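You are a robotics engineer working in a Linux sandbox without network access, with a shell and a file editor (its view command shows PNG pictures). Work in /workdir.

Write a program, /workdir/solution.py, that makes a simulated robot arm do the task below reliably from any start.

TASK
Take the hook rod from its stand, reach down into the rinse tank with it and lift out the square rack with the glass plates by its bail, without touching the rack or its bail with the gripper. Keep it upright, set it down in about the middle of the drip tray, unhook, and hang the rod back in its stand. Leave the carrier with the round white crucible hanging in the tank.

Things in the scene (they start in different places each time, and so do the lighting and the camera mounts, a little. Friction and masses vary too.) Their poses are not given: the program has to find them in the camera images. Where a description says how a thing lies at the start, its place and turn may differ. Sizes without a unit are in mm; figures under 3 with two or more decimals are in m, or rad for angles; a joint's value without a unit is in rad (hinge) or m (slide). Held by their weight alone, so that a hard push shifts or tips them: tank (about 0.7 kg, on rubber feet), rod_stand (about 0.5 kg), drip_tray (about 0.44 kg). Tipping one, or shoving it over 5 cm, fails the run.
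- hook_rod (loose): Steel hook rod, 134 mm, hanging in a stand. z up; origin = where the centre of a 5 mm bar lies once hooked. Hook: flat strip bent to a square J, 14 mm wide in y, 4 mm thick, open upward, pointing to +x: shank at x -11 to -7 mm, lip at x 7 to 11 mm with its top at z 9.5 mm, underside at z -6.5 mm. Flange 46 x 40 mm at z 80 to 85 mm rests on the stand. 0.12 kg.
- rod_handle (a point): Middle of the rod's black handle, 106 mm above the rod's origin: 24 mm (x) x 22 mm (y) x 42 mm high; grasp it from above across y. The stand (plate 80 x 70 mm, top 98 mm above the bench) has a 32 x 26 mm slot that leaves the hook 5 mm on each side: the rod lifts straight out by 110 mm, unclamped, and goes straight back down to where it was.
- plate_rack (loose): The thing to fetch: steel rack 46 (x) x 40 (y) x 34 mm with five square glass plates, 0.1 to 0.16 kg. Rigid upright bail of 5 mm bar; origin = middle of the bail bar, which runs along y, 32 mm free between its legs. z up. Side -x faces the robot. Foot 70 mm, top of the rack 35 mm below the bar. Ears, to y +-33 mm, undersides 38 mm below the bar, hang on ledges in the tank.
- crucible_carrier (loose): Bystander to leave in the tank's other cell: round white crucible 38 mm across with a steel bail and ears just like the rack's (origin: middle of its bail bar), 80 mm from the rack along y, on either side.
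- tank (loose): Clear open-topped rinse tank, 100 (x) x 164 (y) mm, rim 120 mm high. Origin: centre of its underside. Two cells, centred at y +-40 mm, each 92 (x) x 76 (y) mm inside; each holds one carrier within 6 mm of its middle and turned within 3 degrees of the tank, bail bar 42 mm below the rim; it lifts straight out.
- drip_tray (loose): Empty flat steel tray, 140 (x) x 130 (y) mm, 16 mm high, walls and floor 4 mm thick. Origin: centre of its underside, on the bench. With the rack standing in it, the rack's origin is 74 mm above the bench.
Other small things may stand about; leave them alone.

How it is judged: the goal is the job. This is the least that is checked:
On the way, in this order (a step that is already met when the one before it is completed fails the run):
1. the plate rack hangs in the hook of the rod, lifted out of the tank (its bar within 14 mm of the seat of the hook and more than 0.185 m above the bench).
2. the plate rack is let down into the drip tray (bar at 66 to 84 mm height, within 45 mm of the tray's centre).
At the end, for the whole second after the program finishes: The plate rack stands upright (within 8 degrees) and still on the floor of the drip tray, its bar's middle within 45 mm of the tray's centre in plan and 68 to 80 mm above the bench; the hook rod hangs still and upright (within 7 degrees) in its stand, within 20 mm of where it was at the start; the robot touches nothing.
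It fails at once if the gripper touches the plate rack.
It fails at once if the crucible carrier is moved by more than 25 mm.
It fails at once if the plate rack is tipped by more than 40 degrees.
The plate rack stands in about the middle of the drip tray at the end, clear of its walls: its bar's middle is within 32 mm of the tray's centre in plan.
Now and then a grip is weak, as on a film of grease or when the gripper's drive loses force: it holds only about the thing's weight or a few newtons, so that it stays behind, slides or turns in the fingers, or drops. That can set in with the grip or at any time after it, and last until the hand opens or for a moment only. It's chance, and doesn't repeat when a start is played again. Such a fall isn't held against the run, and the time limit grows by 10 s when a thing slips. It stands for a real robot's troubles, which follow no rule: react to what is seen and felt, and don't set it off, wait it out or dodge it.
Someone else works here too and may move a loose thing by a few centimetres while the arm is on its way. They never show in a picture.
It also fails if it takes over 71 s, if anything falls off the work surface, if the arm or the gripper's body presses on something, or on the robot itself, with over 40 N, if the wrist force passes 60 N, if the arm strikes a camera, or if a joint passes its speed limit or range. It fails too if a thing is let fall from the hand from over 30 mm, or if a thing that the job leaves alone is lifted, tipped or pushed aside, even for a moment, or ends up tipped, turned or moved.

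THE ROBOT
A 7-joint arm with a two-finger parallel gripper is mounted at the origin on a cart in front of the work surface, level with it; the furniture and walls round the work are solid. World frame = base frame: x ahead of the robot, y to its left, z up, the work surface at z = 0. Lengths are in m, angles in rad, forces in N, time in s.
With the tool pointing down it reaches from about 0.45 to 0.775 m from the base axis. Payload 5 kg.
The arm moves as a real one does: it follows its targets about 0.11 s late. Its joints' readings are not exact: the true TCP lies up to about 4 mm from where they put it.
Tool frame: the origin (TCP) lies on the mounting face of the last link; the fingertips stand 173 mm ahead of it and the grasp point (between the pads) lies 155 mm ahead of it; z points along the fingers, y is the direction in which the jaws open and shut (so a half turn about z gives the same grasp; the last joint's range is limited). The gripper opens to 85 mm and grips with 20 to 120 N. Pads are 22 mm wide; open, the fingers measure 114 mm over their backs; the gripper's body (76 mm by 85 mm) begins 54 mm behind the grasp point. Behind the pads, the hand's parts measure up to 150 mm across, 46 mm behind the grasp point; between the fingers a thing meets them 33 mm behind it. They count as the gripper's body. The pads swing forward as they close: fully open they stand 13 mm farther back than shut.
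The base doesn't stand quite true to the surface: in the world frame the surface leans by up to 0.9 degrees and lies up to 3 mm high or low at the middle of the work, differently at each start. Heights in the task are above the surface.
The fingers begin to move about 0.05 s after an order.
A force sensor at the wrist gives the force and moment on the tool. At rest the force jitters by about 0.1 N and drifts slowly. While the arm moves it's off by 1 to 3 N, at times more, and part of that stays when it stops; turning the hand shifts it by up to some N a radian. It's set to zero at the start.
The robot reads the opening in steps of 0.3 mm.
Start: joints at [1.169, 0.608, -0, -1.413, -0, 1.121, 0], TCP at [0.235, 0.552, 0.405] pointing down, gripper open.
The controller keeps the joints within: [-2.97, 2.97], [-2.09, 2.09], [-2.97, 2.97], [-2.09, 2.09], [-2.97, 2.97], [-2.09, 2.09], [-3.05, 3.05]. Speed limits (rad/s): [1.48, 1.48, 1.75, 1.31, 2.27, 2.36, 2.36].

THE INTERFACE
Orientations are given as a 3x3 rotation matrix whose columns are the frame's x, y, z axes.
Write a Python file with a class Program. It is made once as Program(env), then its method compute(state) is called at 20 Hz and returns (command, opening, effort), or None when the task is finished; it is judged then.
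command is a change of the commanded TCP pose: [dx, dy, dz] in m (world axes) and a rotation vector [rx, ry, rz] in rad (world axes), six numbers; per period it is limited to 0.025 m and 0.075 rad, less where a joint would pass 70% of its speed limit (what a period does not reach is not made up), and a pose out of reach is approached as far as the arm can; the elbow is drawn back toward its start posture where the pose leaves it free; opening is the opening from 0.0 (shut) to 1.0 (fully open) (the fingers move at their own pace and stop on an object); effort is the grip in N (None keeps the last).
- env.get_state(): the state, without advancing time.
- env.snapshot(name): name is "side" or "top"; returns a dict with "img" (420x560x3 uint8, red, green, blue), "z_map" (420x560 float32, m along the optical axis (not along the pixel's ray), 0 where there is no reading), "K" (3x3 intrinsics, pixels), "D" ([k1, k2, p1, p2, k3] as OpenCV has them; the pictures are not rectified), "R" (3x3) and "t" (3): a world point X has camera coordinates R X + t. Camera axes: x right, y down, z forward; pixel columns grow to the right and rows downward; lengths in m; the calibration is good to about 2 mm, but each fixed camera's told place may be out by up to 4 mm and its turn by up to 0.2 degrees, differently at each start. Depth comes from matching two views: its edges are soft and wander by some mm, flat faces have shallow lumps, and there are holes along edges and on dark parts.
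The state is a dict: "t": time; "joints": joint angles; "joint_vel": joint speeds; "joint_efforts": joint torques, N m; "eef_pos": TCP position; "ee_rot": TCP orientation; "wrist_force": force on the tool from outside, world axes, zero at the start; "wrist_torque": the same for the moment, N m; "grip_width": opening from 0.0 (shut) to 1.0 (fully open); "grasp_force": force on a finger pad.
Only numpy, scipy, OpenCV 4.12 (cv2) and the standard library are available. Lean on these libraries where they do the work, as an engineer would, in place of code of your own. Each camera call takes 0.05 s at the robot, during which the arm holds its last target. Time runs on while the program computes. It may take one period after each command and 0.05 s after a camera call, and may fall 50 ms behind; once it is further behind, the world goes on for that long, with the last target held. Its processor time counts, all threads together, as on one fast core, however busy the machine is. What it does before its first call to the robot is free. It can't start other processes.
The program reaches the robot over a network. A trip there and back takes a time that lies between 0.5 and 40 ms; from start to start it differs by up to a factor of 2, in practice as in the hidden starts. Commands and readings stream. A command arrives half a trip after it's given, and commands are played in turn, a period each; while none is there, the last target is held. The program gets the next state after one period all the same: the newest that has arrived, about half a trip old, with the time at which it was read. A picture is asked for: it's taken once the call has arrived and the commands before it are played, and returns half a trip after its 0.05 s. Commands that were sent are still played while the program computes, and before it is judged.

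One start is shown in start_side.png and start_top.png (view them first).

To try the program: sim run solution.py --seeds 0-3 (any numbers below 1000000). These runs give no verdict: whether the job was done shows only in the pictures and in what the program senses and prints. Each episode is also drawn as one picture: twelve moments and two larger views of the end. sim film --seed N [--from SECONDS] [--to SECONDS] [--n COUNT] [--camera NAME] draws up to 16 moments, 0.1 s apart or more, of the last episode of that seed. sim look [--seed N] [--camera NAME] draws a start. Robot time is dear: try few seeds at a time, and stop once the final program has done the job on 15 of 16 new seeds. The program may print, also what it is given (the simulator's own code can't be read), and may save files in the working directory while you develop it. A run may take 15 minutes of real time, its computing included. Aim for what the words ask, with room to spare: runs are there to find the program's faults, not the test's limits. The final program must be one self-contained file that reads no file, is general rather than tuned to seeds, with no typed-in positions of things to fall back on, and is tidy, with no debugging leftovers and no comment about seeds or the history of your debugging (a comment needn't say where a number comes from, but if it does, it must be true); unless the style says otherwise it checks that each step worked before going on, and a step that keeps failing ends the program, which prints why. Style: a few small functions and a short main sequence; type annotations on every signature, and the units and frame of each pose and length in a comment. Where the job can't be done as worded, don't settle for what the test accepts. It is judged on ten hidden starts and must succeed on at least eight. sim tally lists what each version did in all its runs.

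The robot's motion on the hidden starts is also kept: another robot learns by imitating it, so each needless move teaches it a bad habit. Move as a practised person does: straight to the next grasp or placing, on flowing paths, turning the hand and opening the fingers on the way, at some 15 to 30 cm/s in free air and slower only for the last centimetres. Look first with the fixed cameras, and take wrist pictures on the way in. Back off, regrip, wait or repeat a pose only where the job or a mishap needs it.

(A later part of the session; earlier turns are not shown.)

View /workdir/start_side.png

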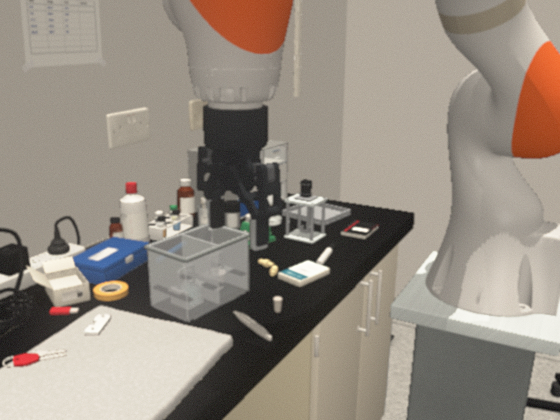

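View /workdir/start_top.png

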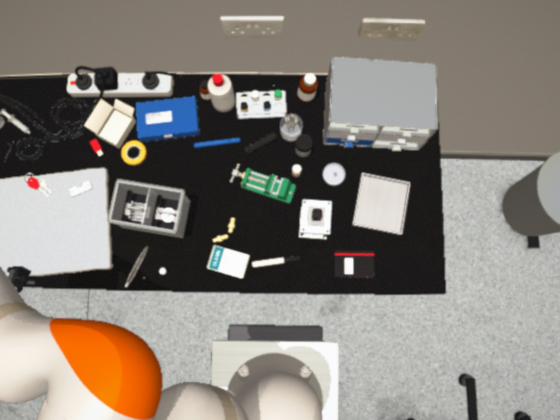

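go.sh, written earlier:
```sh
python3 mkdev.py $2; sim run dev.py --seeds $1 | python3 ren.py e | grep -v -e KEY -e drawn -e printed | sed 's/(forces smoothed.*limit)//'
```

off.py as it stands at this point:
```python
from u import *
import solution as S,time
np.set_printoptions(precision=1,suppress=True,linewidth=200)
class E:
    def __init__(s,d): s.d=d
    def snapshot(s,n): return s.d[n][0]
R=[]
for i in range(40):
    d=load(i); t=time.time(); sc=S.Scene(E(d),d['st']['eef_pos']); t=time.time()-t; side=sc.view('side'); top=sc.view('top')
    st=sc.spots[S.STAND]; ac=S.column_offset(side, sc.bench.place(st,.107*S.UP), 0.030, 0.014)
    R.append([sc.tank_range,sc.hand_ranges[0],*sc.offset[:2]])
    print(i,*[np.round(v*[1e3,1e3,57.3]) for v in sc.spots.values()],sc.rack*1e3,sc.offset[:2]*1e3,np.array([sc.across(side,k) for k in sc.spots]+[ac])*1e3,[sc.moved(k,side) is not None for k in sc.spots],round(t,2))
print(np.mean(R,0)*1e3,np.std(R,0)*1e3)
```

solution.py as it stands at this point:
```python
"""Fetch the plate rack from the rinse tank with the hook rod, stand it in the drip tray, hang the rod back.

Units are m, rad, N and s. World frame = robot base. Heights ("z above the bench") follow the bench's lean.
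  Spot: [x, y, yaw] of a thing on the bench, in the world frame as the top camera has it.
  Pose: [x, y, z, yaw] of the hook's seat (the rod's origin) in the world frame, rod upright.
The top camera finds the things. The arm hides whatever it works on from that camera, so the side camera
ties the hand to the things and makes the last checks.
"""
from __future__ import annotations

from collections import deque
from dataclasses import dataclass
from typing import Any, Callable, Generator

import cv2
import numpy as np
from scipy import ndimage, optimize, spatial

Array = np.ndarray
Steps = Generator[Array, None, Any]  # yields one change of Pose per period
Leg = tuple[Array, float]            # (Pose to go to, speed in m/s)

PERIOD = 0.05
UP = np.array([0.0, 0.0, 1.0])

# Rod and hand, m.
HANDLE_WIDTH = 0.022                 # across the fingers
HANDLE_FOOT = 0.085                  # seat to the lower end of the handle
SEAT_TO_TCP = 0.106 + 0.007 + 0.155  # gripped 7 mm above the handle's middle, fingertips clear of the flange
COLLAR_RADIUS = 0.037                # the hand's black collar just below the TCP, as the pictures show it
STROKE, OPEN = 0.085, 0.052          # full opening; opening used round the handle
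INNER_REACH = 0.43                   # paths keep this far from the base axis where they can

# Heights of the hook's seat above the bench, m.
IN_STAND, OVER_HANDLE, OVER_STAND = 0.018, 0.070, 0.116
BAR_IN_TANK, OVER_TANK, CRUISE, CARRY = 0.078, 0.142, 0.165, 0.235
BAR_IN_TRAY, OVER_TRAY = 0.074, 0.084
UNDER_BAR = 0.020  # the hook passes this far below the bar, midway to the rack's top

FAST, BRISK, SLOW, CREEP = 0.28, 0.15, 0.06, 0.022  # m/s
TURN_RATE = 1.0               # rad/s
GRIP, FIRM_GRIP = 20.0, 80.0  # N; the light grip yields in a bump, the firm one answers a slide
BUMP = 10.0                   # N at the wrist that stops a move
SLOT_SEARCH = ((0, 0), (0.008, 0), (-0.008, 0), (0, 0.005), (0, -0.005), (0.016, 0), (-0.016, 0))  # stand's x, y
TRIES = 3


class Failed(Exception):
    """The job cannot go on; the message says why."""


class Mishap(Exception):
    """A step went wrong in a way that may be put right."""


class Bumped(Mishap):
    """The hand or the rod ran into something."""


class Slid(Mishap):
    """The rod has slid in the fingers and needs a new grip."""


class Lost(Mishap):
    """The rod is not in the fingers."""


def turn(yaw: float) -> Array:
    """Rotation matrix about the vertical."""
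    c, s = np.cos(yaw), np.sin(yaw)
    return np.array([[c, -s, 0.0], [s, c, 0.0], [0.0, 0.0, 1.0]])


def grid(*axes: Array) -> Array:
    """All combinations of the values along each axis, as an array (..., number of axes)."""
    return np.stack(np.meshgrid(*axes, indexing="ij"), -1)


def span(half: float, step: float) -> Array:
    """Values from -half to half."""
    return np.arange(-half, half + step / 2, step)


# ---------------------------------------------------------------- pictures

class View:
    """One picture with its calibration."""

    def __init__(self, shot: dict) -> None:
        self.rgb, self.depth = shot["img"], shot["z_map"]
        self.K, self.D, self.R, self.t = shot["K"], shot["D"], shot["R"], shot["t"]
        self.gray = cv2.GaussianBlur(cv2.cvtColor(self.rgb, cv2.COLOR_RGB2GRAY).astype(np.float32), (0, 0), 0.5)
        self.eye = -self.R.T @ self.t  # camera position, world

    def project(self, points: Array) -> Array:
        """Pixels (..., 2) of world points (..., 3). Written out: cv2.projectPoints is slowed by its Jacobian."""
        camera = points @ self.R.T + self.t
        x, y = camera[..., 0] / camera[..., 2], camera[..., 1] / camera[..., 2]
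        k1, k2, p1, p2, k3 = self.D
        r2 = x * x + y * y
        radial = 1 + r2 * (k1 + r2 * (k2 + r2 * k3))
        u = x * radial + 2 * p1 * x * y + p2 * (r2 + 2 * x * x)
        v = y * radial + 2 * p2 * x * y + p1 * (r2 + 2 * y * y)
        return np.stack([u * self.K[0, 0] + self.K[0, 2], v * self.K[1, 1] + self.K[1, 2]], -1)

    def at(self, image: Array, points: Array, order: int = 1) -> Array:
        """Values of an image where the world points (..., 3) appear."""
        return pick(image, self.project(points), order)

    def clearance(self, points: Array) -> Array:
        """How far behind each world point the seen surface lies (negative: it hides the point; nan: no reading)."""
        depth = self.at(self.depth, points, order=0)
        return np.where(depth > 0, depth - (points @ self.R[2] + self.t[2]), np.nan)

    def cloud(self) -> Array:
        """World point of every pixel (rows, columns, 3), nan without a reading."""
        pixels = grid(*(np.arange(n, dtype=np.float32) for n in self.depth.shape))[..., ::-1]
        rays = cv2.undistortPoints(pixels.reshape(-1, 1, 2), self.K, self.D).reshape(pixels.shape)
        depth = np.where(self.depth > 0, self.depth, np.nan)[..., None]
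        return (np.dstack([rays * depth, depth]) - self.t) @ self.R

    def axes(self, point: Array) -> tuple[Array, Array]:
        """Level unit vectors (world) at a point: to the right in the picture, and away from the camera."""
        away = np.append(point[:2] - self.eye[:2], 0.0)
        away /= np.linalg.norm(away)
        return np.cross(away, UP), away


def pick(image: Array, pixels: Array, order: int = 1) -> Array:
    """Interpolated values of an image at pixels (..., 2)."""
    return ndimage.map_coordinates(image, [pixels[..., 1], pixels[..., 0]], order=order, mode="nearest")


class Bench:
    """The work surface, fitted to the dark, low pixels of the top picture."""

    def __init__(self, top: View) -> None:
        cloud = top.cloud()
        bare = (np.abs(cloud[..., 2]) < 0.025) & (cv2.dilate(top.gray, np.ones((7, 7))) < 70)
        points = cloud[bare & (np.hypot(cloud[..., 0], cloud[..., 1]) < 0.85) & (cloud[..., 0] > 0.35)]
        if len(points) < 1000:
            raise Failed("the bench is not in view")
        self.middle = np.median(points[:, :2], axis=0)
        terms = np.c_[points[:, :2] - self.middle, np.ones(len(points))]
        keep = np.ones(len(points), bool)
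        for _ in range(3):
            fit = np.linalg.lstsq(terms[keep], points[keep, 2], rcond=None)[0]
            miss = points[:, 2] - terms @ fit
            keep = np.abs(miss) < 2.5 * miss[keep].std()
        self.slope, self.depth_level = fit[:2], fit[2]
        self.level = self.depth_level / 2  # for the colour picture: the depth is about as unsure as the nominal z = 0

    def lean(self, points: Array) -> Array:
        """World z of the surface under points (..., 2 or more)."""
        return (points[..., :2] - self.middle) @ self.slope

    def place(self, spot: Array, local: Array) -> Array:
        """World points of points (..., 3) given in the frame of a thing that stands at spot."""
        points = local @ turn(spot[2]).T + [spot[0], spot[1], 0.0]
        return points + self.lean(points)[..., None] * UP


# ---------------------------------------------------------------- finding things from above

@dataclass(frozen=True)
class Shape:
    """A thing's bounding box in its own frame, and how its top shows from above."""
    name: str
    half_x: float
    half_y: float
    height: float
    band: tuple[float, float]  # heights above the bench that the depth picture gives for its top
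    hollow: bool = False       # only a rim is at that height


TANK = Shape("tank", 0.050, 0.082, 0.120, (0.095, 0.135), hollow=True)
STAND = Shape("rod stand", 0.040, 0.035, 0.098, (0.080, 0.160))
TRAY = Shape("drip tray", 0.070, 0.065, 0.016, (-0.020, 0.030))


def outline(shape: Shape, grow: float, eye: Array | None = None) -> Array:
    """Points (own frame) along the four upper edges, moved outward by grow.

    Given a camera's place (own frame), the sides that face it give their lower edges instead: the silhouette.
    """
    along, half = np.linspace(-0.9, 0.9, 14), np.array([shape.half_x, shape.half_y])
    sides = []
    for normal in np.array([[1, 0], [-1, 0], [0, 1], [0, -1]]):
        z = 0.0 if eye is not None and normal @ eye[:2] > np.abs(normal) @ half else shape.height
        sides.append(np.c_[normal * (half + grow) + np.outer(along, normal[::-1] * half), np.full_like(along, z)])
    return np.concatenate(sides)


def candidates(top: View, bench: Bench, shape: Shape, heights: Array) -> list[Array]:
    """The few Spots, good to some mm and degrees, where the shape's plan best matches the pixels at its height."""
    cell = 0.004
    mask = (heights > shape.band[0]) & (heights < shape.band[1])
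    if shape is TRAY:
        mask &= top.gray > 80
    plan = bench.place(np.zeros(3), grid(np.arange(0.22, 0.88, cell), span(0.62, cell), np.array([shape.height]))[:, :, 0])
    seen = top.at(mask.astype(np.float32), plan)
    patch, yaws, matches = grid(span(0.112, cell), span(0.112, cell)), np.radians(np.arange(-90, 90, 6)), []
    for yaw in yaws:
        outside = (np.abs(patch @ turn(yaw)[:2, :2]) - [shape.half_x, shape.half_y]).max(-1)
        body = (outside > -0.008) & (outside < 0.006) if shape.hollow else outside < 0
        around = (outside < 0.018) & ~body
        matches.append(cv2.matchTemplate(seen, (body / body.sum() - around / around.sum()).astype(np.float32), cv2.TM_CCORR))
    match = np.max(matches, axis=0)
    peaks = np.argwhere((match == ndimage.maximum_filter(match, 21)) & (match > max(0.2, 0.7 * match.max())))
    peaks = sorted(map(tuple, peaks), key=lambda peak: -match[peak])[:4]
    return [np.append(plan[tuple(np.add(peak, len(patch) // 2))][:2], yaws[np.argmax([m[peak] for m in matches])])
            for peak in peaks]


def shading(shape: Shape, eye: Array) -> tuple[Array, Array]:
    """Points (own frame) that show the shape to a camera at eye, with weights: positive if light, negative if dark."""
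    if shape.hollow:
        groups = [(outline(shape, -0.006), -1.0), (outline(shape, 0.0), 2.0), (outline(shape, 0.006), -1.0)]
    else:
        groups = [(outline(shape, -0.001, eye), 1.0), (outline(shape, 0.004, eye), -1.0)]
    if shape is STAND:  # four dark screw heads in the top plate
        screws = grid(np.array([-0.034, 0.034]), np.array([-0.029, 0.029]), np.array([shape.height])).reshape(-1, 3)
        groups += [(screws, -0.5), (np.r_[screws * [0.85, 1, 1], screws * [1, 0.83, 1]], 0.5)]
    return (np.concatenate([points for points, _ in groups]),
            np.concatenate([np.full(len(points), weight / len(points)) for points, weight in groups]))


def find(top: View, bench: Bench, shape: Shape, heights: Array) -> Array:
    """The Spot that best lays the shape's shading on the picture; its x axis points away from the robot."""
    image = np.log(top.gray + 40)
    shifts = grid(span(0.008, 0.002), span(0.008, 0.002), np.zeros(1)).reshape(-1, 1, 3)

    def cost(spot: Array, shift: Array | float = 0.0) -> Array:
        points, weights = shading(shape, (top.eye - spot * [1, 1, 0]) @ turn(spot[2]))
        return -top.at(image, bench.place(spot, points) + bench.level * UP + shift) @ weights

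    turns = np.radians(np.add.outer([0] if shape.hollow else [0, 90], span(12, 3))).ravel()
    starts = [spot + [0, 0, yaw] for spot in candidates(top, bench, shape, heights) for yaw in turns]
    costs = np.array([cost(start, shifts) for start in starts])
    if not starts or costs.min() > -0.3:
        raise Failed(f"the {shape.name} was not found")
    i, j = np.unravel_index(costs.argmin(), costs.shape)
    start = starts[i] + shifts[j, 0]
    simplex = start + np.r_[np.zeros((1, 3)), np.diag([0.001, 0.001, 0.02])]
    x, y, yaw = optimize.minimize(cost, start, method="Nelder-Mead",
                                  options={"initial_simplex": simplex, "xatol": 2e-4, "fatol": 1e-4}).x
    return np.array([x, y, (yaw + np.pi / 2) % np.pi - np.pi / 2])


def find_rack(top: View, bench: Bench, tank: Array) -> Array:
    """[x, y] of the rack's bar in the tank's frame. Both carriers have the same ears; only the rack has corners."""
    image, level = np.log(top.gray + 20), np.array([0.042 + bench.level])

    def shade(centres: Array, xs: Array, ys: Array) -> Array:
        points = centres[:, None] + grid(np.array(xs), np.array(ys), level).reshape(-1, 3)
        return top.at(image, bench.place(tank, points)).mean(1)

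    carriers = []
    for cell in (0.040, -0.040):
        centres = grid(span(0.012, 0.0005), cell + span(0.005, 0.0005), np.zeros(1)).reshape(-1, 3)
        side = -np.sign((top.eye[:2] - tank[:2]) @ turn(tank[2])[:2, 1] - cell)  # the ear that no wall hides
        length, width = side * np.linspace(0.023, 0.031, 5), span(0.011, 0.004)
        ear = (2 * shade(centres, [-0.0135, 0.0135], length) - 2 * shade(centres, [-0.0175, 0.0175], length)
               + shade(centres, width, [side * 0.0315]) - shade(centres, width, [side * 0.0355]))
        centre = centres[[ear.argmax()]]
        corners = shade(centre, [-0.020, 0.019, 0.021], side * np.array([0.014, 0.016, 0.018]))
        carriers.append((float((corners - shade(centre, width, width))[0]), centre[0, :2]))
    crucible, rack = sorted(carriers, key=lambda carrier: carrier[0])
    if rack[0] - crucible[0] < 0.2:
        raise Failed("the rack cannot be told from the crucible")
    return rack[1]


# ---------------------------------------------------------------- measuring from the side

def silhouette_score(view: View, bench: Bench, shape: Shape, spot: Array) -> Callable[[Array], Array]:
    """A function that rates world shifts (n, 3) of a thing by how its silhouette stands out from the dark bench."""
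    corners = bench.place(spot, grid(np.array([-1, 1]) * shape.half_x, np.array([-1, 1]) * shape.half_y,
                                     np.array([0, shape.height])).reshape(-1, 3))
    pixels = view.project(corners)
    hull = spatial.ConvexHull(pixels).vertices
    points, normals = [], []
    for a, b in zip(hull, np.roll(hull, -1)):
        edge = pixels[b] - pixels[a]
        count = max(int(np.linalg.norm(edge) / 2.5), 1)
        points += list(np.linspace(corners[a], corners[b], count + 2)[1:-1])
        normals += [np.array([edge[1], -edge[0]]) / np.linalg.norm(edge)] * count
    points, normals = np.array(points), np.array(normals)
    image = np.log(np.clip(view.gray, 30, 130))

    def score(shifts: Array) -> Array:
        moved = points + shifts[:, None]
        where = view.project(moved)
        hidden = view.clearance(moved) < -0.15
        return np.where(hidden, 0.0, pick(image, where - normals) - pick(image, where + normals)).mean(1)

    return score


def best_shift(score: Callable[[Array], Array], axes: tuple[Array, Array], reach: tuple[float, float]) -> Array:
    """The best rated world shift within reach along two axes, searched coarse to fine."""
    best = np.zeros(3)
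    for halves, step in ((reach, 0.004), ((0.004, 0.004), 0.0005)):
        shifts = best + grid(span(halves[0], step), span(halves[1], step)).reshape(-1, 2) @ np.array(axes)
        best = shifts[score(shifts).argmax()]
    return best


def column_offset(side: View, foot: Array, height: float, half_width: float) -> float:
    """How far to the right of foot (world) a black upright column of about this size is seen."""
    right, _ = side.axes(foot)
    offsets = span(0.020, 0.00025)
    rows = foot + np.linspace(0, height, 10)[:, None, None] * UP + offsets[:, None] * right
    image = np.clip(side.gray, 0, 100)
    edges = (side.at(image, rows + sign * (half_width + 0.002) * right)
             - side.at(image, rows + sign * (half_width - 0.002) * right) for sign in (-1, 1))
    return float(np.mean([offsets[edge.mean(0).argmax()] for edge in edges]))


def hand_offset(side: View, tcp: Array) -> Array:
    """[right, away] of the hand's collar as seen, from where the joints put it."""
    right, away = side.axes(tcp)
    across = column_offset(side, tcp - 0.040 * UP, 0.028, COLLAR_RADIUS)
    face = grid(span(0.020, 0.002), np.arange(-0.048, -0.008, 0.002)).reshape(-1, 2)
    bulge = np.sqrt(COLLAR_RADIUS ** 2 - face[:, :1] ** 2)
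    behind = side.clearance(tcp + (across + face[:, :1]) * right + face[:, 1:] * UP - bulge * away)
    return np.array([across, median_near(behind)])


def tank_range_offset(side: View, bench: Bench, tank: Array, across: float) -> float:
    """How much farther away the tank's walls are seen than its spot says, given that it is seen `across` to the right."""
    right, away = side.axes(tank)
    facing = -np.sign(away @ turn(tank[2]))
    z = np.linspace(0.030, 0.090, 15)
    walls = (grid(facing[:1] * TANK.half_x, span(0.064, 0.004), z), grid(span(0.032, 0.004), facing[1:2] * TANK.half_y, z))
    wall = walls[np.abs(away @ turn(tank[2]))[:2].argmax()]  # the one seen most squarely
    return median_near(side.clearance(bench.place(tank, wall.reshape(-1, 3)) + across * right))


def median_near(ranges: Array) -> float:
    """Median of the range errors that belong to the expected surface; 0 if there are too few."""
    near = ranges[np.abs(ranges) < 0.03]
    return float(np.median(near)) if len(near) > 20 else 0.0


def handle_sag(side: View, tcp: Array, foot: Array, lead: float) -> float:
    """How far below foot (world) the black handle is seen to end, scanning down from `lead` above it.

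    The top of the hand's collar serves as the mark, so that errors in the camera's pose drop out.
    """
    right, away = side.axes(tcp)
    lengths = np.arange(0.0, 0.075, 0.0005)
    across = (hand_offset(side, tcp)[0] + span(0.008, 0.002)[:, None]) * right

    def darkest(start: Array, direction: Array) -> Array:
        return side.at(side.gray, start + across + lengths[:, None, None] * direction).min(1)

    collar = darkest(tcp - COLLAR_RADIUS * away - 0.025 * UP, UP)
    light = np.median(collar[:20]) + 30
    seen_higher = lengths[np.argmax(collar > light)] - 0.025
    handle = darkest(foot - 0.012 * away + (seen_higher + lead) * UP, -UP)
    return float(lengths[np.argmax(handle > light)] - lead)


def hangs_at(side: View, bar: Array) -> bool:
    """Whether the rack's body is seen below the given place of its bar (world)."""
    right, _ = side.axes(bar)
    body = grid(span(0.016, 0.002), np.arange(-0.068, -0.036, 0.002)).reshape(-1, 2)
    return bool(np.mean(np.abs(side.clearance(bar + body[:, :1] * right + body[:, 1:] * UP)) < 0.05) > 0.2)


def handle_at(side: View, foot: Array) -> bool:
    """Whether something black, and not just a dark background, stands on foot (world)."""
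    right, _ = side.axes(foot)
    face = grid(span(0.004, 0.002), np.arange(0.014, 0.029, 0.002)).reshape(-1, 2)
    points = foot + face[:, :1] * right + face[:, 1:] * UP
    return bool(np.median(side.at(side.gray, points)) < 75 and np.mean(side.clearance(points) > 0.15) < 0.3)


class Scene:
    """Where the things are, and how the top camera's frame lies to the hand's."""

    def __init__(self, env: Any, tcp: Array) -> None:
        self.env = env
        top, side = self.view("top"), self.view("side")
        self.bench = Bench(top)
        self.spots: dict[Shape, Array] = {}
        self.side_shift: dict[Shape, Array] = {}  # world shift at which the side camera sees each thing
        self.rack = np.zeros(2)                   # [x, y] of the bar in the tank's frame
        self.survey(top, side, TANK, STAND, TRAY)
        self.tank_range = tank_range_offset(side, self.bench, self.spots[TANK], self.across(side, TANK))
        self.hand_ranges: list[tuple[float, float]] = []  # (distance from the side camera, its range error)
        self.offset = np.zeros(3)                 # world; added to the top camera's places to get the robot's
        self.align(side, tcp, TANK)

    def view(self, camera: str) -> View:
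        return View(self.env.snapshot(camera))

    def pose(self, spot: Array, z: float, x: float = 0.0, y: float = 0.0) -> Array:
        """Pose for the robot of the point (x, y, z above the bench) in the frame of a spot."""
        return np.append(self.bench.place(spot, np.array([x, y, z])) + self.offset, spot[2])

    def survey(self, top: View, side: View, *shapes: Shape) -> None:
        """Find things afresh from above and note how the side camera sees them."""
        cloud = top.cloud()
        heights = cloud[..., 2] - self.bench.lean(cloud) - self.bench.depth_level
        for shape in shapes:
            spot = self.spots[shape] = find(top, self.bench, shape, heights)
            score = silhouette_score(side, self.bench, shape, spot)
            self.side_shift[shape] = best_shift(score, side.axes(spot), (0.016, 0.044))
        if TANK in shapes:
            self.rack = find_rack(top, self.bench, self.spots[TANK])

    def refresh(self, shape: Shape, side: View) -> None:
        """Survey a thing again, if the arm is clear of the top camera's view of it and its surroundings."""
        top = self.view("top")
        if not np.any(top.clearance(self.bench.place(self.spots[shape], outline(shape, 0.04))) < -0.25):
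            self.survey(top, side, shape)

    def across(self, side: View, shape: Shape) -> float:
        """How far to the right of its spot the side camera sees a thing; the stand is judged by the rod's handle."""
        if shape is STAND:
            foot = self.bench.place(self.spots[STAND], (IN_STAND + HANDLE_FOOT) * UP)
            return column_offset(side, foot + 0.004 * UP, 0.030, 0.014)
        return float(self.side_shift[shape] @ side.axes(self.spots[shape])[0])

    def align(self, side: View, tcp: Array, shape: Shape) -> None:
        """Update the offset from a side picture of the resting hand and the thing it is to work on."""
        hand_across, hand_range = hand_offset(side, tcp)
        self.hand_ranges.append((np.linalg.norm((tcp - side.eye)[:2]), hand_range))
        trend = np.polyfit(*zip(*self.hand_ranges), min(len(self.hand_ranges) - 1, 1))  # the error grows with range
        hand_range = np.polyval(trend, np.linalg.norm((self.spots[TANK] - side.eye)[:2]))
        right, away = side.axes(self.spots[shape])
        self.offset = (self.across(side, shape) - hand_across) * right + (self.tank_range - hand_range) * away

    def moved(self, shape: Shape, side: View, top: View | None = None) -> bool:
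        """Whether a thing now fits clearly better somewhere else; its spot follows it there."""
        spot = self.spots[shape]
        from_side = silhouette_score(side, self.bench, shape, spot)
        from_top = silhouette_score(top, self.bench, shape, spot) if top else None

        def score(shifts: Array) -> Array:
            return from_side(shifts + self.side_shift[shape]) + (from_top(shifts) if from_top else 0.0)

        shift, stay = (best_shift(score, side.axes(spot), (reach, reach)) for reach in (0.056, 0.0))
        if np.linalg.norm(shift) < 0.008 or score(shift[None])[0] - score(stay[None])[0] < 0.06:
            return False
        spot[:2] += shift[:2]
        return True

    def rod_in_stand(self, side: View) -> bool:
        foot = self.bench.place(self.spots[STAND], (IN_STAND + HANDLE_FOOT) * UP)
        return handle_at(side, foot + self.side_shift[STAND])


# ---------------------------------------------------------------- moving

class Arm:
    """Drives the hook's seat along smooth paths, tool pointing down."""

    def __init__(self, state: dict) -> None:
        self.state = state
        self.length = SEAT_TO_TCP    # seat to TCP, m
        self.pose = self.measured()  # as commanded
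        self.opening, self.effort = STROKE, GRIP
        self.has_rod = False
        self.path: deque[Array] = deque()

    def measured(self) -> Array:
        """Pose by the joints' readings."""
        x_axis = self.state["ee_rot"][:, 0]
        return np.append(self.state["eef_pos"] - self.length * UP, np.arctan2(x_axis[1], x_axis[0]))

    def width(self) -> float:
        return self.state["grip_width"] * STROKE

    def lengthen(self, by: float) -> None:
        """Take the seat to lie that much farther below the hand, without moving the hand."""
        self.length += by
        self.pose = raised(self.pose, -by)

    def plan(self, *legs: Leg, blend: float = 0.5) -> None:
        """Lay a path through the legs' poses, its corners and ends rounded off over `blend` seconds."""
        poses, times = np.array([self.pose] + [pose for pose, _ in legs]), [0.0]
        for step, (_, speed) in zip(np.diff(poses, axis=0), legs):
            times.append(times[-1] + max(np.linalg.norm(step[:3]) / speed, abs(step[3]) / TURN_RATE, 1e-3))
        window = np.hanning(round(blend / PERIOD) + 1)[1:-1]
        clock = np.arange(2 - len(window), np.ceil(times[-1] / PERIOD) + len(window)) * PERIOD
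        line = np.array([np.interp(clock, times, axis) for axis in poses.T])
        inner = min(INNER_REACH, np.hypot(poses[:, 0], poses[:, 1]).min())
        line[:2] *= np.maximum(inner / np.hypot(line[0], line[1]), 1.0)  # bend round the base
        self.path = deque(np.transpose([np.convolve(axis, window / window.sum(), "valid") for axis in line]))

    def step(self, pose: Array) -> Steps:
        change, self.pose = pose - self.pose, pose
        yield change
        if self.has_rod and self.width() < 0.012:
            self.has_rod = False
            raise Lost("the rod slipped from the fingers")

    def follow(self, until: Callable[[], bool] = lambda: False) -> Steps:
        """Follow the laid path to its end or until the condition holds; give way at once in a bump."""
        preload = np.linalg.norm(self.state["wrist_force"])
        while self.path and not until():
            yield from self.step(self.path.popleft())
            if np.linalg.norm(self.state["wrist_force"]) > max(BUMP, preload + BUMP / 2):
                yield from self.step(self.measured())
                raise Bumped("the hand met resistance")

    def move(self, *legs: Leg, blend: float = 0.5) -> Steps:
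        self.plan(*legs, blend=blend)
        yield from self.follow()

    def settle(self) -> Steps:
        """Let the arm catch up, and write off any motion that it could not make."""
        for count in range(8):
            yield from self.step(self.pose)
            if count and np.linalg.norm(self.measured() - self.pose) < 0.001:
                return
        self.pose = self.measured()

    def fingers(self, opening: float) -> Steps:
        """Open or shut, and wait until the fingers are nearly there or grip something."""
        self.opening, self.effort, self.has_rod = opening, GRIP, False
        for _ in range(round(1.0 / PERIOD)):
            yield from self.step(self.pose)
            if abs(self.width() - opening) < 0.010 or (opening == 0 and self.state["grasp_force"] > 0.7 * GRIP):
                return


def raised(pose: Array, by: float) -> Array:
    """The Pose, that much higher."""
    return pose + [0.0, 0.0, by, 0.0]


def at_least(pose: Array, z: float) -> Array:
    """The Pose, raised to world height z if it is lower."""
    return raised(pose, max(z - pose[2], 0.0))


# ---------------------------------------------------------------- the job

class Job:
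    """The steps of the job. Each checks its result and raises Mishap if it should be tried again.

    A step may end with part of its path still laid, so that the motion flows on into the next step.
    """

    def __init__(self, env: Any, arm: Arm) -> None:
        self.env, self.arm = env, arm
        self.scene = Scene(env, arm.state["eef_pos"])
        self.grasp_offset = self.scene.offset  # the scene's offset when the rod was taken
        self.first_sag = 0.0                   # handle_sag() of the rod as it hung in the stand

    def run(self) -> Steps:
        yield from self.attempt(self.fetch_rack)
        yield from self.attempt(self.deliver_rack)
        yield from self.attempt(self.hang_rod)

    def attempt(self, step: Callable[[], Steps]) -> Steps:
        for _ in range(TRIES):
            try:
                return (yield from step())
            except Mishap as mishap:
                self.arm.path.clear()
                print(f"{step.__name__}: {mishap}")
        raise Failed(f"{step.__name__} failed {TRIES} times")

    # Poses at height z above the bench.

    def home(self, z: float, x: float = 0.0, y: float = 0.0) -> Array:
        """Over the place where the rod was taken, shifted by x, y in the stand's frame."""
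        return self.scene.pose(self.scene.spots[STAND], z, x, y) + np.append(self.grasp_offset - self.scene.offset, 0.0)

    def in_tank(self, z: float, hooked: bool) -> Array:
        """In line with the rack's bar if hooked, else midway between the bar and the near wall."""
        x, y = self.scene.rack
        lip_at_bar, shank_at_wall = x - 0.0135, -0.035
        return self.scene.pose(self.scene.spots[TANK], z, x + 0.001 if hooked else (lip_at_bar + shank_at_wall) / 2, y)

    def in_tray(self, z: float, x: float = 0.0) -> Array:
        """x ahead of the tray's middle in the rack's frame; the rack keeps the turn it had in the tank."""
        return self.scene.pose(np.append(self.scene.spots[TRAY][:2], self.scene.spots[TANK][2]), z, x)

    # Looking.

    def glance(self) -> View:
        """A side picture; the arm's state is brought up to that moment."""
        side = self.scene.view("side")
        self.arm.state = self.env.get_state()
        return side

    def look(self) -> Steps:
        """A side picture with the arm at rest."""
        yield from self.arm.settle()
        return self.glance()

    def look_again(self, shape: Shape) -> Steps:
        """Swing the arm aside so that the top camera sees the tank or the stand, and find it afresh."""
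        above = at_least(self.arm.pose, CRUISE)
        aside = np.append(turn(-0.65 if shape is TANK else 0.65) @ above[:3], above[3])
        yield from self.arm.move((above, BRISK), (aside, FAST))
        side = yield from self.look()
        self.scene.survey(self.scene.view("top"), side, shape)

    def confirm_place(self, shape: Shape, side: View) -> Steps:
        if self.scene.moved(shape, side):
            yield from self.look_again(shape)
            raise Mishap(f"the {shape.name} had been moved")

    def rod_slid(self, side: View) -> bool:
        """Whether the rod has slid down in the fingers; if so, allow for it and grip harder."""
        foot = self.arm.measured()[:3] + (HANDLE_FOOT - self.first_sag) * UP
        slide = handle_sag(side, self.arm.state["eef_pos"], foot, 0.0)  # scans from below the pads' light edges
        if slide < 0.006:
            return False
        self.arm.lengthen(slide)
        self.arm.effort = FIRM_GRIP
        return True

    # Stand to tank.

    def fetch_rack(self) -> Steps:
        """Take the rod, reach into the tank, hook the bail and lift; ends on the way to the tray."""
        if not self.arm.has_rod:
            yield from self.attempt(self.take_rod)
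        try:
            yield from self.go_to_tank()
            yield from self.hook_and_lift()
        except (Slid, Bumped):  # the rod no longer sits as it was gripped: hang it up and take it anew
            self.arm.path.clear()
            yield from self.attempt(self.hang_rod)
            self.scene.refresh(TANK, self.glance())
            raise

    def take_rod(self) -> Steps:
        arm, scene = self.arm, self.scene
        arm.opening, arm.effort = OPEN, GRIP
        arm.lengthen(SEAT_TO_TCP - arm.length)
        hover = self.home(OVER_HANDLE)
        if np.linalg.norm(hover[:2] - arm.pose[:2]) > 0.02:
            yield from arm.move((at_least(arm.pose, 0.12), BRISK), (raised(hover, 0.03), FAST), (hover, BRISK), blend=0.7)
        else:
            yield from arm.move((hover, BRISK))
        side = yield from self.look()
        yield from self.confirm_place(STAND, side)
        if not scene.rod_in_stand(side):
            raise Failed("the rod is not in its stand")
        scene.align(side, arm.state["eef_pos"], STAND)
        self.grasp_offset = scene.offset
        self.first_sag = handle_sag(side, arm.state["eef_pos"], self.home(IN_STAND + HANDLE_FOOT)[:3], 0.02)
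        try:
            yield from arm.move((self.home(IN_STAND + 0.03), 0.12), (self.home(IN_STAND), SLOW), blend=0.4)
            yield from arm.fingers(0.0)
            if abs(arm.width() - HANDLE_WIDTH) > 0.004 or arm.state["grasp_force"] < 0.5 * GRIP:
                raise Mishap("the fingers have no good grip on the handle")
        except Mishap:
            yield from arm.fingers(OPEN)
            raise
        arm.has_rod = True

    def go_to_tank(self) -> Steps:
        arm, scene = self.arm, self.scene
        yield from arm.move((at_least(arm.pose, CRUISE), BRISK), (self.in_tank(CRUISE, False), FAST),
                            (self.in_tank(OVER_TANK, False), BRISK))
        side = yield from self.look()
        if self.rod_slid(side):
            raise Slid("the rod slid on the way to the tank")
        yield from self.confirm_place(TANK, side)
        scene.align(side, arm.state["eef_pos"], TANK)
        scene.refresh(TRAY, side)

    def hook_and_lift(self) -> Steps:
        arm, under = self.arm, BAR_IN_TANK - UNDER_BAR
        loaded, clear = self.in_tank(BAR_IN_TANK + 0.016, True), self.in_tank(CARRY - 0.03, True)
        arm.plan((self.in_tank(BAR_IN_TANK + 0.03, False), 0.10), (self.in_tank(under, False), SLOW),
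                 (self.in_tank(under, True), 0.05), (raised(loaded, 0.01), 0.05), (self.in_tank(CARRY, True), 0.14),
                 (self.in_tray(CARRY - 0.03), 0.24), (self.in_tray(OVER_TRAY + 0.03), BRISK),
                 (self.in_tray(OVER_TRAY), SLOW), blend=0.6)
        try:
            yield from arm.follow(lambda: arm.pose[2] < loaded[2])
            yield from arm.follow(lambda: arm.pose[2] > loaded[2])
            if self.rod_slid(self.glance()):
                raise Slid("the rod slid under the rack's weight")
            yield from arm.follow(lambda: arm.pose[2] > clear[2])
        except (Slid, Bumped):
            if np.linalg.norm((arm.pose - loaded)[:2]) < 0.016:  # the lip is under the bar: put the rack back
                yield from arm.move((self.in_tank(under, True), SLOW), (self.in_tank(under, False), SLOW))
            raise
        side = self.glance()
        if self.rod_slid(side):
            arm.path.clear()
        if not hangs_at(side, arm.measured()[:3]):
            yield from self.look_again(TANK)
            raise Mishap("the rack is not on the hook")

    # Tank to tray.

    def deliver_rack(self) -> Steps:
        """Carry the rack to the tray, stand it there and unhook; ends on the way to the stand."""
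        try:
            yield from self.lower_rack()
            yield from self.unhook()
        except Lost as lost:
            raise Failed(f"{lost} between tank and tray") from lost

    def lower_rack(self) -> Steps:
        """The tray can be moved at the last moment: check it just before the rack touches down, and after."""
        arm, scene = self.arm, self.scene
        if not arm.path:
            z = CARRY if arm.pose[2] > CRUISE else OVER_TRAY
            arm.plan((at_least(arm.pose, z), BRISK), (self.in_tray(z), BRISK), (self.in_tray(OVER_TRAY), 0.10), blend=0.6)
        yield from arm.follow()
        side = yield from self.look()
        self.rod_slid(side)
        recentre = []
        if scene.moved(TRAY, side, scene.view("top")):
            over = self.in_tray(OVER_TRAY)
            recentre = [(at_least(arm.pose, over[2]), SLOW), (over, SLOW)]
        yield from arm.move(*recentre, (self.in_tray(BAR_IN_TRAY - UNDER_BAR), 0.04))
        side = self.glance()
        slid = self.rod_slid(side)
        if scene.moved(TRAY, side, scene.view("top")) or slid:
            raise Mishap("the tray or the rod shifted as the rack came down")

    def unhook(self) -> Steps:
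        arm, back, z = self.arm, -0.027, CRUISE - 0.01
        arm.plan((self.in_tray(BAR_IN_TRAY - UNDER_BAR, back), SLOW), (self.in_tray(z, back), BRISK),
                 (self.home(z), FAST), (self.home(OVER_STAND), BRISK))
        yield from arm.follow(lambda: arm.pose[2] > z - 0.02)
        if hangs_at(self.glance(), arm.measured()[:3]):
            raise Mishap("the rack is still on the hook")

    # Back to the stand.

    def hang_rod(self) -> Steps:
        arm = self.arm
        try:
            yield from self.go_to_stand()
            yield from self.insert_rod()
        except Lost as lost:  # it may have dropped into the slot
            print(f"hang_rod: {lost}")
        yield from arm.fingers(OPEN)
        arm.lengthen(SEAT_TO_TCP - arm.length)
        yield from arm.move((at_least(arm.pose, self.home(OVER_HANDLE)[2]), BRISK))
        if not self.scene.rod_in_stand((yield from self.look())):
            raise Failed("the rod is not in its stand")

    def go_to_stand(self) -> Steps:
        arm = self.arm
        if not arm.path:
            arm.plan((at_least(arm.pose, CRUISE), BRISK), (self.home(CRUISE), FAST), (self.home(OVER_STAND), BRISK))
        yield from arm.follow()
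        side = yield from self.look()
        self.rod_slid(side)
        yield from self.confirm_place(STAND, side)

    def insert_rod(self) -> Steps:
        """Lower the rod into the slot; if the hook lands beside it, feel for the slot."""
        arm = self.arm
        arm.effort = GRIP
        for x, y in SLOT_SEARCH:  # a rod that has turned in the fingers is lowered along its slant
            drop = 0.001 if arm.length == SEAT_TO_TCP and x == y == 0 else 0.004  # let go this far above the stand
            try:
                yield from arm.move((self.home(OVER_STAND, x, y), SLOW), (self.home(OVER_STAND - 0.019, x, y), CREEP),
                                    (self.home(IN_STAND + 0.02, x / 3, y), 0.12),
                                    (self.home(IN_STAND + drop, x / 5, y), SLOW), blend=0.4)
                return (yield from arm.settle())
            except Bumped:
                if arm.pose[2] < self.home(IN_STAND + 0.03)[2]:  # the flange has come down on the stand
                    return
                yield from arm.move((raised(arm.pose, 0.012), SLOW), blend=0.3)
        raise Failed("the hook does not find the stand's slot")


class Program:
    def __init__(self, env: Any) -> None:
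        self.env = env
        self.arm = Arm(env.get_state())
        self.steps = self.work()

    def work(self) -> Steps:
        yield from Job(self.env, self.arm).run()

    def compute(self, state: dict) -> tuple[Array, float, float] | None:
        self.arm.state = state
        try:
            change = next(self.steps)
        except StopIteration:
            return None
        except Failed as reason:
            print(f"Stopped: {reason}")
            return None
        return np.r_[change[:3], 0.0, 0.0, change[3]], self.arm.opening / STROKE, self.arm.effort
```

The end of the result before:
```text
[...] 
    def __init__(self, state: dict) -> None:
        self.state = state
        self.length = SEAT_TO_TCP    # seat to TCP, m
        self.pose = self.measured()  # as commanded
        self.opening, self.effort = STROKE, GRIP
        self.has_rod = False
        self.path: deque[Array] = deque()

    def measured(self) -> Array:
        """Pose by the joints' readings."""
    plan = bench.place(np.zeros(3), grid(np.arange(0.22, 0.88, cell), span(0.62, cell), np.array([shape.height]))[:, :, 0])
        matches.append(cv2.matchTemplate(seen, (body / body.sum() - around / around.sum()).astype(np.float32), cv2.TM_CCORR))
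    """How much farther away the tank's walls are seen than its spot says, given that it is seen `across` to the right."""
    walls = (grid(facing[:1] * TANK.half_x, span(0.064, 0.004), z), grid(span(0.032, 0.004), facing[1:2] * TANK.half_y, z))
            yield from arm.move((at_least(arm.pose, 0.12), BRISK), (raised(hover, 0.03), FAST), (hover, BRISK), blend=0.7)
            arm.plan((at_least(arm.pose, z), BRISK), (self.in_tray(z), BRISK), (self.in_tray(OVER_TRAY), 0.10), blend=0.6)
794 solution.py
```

```bash
cd /workdir; python3 - <<'E'
s=open('solution.py').read()
def rep(a,b):
    global s
    assert s.count(a)==1,a
    s=s.replace(a,b)
rep('self.rgb, self.depth = shot["img"], shot["z_map"]','self.depth = shot["z_map"]')
rep("cv2.cvtColor(self.rgb,",'cv2.cvtColor(shot["img"],')
rep('''    plan = bench.place(np.zeros(3), grid(np.arange(0.22, 0.88, cell), span(0.62, cell), np.array([shape.height]))[:, :, 0])
''','''    reachable = grid(np.arange(0.22, 0.88, cell), span(0.62, cell), np.array([shape.height]))[:, :, 0]
    plan = bench.place(np.zeros(3), reachable)
''')
rep('''        matches.append(cv2.matchTemplate(seen, (body / body.sum() - around / around.sum()).astype(np.float32), cv2.TM_CCORR))
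''','''        template = body / body.sum() - around / around.sum()
        matches.append(cv2.matchTemplate(seen, template.astype(np.float32), cv2.TM_CCORR))
''')
rep("How much farther away the tank's walls are seen than its spot says, given that it is seen `across` to the right.","How much farther away than its Spot the tank's wall is seen, when the tank is seen `across` to the right.")
rep("span(0.064, 0.004), z), grid(span(0.032","span(0.064, 0.004), z),\n             grid(span(0.032")
rep("(raised(hover, 0.03), FAST), (hover, BRISK), blend=0.7)","(raised(hover, 0.03), FAST), (hover, BRISK),\n                                blend=0.7)")
rep("(self.in_tray(OVER_TRAY), 0.10), blend=0.6)","(self.in_tray(OVER_TRAY), 0.10),\n                     blend=0.6)")
rep('''            self.survey(top, side, shape)

    def across''','''            with suppress(Failed):  # the earlier survey stands
                self.survey(top, side, shape)

    def across''')
rep("from collections import deque\n","from collections import deque\nfrom contextlib import suppress\n")
rep('''        foot = self.bench.place(self.spots[STAND], (IN_STAND + HANDLE_FOOT) * UP)
        return handle_at(side, foot + self.side_shift[STAND])''','''        """Whether the rod's handle is seen standing on the stand."""
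        foot = self.bench.place(self.spots[STAND], (IN_STAND + HANDLE_FOOT) * UP)
        right, away = side.axes(foot)
        return handle_at(side, foot + self.across(side, STAND) * right + (self.side_shift[STAND] @ away) * away)''')
rep('''        self.tank_range = tank_range_offset(side, self.bench, self.spots[TANK], self.across(side, TANK))
        self.hand_ranges: list[tuple[float, float]] = []  # (distance from the side camera, its range error)
        self.offset = np.zeros(3)                 # world;''','''        self.tank_range = tank_range_offset(side, self.bench, self.spots[TANK], self.across(side, TANK))
        self.hand_ranges: list[tuple[float, float]] = []  # (distance from the side camera, range error there)
        self.offset = np.zeros(3)  # world;''')
rep('''    def width(self) -> float:
''','''    def width(self) -> float:
        """Opening of the fingers, m."""
''')
rep('''    def step(self, pose: Array) -> Steps:
''','''    def step(self, pose: Array) -> Steps:
        """Command the Pose for one period."""
''')
rep('''    def confirm_place(self, shape: Shape, side: View) -> Steps:
''','''    def confirm_place(self, shape: Shape, side: View) -> Steps:
        """If someone has moved the tank or the stand, find it again and start the step over."""
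''')
rep('''    def take_rod(self) -> Steps:
''','''    def take_rod(self) -> Steps:
        """Line the hand up over the handle, and grip it."""
''')
rep('''    def hook_and_lift(self) -> Steps:
''','''    def hook_and_lift(self) -> Steps:
        """Down behind the bail, forward under the bar and up, checking grip and load on the way."""
''')
rep('''    def unhook(self) -> Steps:
''','''    def unhook(self) -> Steps:
        """Back out from under the bar and up."""
''')
rep('''    def hang_rod(self) -> Steps:
''','''    def hang_rod(self) -> Steps:
        """Put the rod back in its stand, let go and lift the hand clear."""
''')
rep("self.in_tank(BAR_IN_TANK + 0.016, True), self.in_tank(CARRY - 0.03, True)\n","self.in_tank(BAR_IN_TANK + 0.016, True), self.in_tank(CARRY - 0.03, True)\n")
rep("between tank and tray","away from its stand")
open('solution.py','w').write(s)
E
sed -i "s/,round(t,2))/,sc.rod_in_stand(side),round(t,2))/" off.py; python3 off.py | cut -d']' -f4-; bash go.sh 34-41
```

```text
 [ -1. -40.] [-6.5  1. ] [2.5 2.5 2.  2.5] [True, True, True] True 0.35
 [ -1.  -41.5] [-1.8 -5.8] [4.5 2.1 5.  2.1] [True, True, True] True 0.33
 [  0. -39.] [-3.2  2.2] [-3.  -9.7 -5.5 -9.7] [True, True, True] True 0.33
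 [ 0.5 40. ] [0.4 1.7] [-3.   1.3  1.5  1.3] [True, True, True] True 0.27
 [ -5.5 -39. ] [0.1 1.9] [-2. -5. -7. -5.] [True, True, True] True 0.3
 [  4.  -38.5] [-1.   2.4] [-0.   1.4  0.5  1.4] [True, True, True] True 0.32
 [-2. 42.] [-4.4  2.8] [-0.   3.6  4.5  3.6] [True, True, True] True 0.31
 [  1.5 -38.5] [-0.7 -0.7] [-1.   0.9  4.   0.9] [True, True, True] True 0.31
 [ 1.5 40. ] [-0.2 -2.4] [2.5 1.5 3.5 1.5] [True, True, True] True 0.32
 [ 1.5 39. ] [-6.9 -0.9] [2.5 0.  1.  0. ] [True, True, True] True 0.29
 [-0.5 41.5] [-4.1  1.3] [-0.5 -1.  -2.  -1. ] [True, True, True] True 0.29
 [-2.5 39.5] [7.1 0.8] [-11.5 -13.2 -15.  -13.2] [True, True, True] True 0.27
 [  4.5 -39. ] [-1.3 -0.6] [-1.5 -2.4 -3.  -2.4] [True, True, True] True 0.26
 [  4.  -38.5] [-5.6  2.6] [3.  3.5 8.  3.5] [True, True, True] True 0.28
 [ 0.5 40.5] [ 0.2 -3.4] [ -0.5 -12.1  -1.5 -12.1] [True, True, True] True 0.29
 [ 2.5 41.5] [ 0.7 -2.1] [0.5 3.9 3.  3.9] [True, True, True] True 0.27
 [ 0. 40.] [0.6 2.6] [-2.  -4.5  3.  -4.5] [True, True, True] True 0.29
 [ 3.  42.5] [ 3.7 -1.5] [-0.   0.6  0.   0.6] [True, True, True] True 0.3
 [-1.  39.5] [-2.6 -0.9] [1.  3.  3.5 3. ] [True, True, True] True 0.28
 [ 4.5 41.5] [ 0.6 -4.6] [-2.  -0.9 -0.5 -0.9] [True, True, True] True 0.3
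 [-1.5 37.5] [1.8 0.5] [-4.5 -4.1 -4.5 -4.1] [True, True, True] True 0.29
 [ 1.  40.5] [-5.2 -5.2] [9.  6.4 8.5 6.4] [True, True, True] True 0.31
 [-1.5 41.5] [-2.2  1.7] [ 1.   0.1 -3.5  0.1] [True, True, True] True 0.31
 [  3.  -41.5] [-1.9  1. ] [ 0.  -1.  -2.5 -1. ] [True, True, True] True 0.29
 [  3.  -37.5] [ 7.5 -8.1] [-2.  -4.9 -0.5 -4.9] [True, True, True] True 0.31
 [ -6. -42.] [0.1 1.1] [-1.5 -2.9 -0.5 -2.9] [True, True, True] True 0.32
 [ 2. 40.] [ 2.8 -5.8] [ 1.  -6.7 -3.5 -6.7] [True, True, True] True 0.3
 [ -1.  -37.5] [-1.7  0.1] [3.  8.4 8.  8.4] [True, True, True] True 0.27
 [  0. -38.] [-1.9 -2.2] [0. 2. 3. 2.] [True, True, True] True 0.3
 [-3.5 39.5] [ 3.5 -4.2] [-2.  -3.6 -2.5 -3.6] [True, True, True] True 0.27
 [ 4.  39.5] [ 5.5 -0.4] [ -9.   -9.  -10.5  -9. ] [True, True, True] True 0.31
 [  6.  -38.5] [-5.7  0. ] [ 7.  11.1  7.  11.1] [True, True, True] True 0.32
 [ 1.  42.5] [-2.4 -5.4] [2.  3.5 1.  3.5] [True, True, True] True 0.28
 [ -3.5 -41. ] [-2.5 -1.5] [4.  5.6 2.5 5.6] [True, True, True] True 0.3
 [ 0.  40.5] [1.1 5.4] [-4.  -0.4 -1.5 -0.4] [True, True, True] True 0.29
 [-4.5 40.5] [ 0.7 -0.4] [-1.   0.9 -2.5  0.9] [True, True, True] True 0.3
 [ -4.5 -39.5] [2.6 1.9] [-3.5 -2.7 -2.  -2.7] [True, True, True] True 0.32
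 [ -1.5 -41.5] [-3.2 -1.5] [-0.5  0.6  2.5  0.6] [True, True, True] True 0.3
 [ 4.  38.5] [-4.3 -2.8] [ 6.5  8.6 10.   8.6] [True, True, True] True 0.29
 [ 2.  41.5] [-1.5  0.2] [-3.5 -4.7 -2.5 -4.7] [True, True, True] True 0.27
seed 34: ran (26.97 s, 0.5 s of it while the program computed)
  peaks : {'wrist_N': 4.26, 'joint_speed': 0.59}
    DONE 23.3
    slides [1.  1.  0.5 0.5 1.  0.5]
    stand shift [ 0. -0.  0.] rod in slot [0.1 1.9] rack in tray [-0.7 -2.1]
seed 35: ran (27.8 s, 0.51 s of it while the program computed)
  peaks : {'wrist_N': 6.33, 'joint_speed': 0.57}; upsets: ['drip_tray was moved 22 mm at 3.2 s']
    DONE 23.7
    slides [2.  2.  1.5 0.  0.  0. ]
    stand shift [-0.1  0.   0.2] rod in slot [-0.4 -0.9] rack in tray [ 2.8 -0.7]
seed 36: ran (26.77 s, 0.5 s of it while the program computed)
  peaks : {'wrist_N': 4.36, 'joint_speed': 0.51}
    DONE 22.8
    slides [0. 0. 0. 0. 0. 0.]
    stand shift [-0.  0. -0.] rod in slot [0.  0.1] rack in tray [ 2.1 -3. ]
seed 37: ran (27.07 s, 0.51 s of it while the program computed)
  peaks : {'wrist_N': 5.59, 'joint_speed': 0.46}
    DONE 22.8
    slides [1.  1.5 1.  0.  0.5 0. ]
    stand shift [-0.  0. -0.] rod in slot [0.1 0.5] rack in tray [-1.   1.8]
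seed 38: ran (28.12 s, 0.57 s of it while the program computed)
  peaks : {'wrist_N': 3.16, 'joint_speed': 0.53}; upsets: ['drip_tray was moved 34 mm at 3.2 s']
    DONE 24.0
    slides [2.  1.5 1.5 0.  0.  0. ]
    stand shift [-0. -0. -0.] rod in slot [0.4 1.3] rack in tray [-1.2  0.5]
seed 39: ran (28.61 s, 0.48 s of it while the program computed)
  peaks : {'wrist_N': 6.64, 'joint_speed': 0.45}
    DONE 24.4
    slides [0. 0. 0. 0. 0. 0.]
    stand shift [-0. -0. -0.] rod in slot [ 1.  -0.4] rack in tray [ 0.8 -1.6]
seed 40: ran (27.78 s, 0.47 s of it while the program computed)
  peaks : {'wrist_N': 4.2, 'joint_speed': 0.47}
    DONE 23.6
    slides [0. 0. 0. 0. 0. 0.]
    stand shift [-0.   0.   0.1] rod in slot [ 0.2 -2.2] rack in tray [-0.9 -3.5]
seed 41: ran (28.36 s, 0.47 s of it while the program computed)
  peaks : {'wrist_N': 5.45, 'joint_speed': 0.47}; upsets: ['drip_tray was moved 15 mm at 3.2 s']
    DONE 24.0
    slides [0. 0. 0. 0. 0. 0.]
    stand shift [-0.  -0.   0.1] rod in slot [ 0.5 -3.9] rack in tray [-0.2 -1.3]
8 run
Traceback (most recent call last):
  File "/workdir/off.py", line 13, in <module>
    print(np.mean(R,0)*1e3,np.std(R,0)*1e3)
          ~~~~~~~^^^^^
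ValueError: setting an array element with a sequence. The requested array has an inhomogeneous shape after 2 dimensions. The detected shape was (40, 4) + inhomogeneous part.
```

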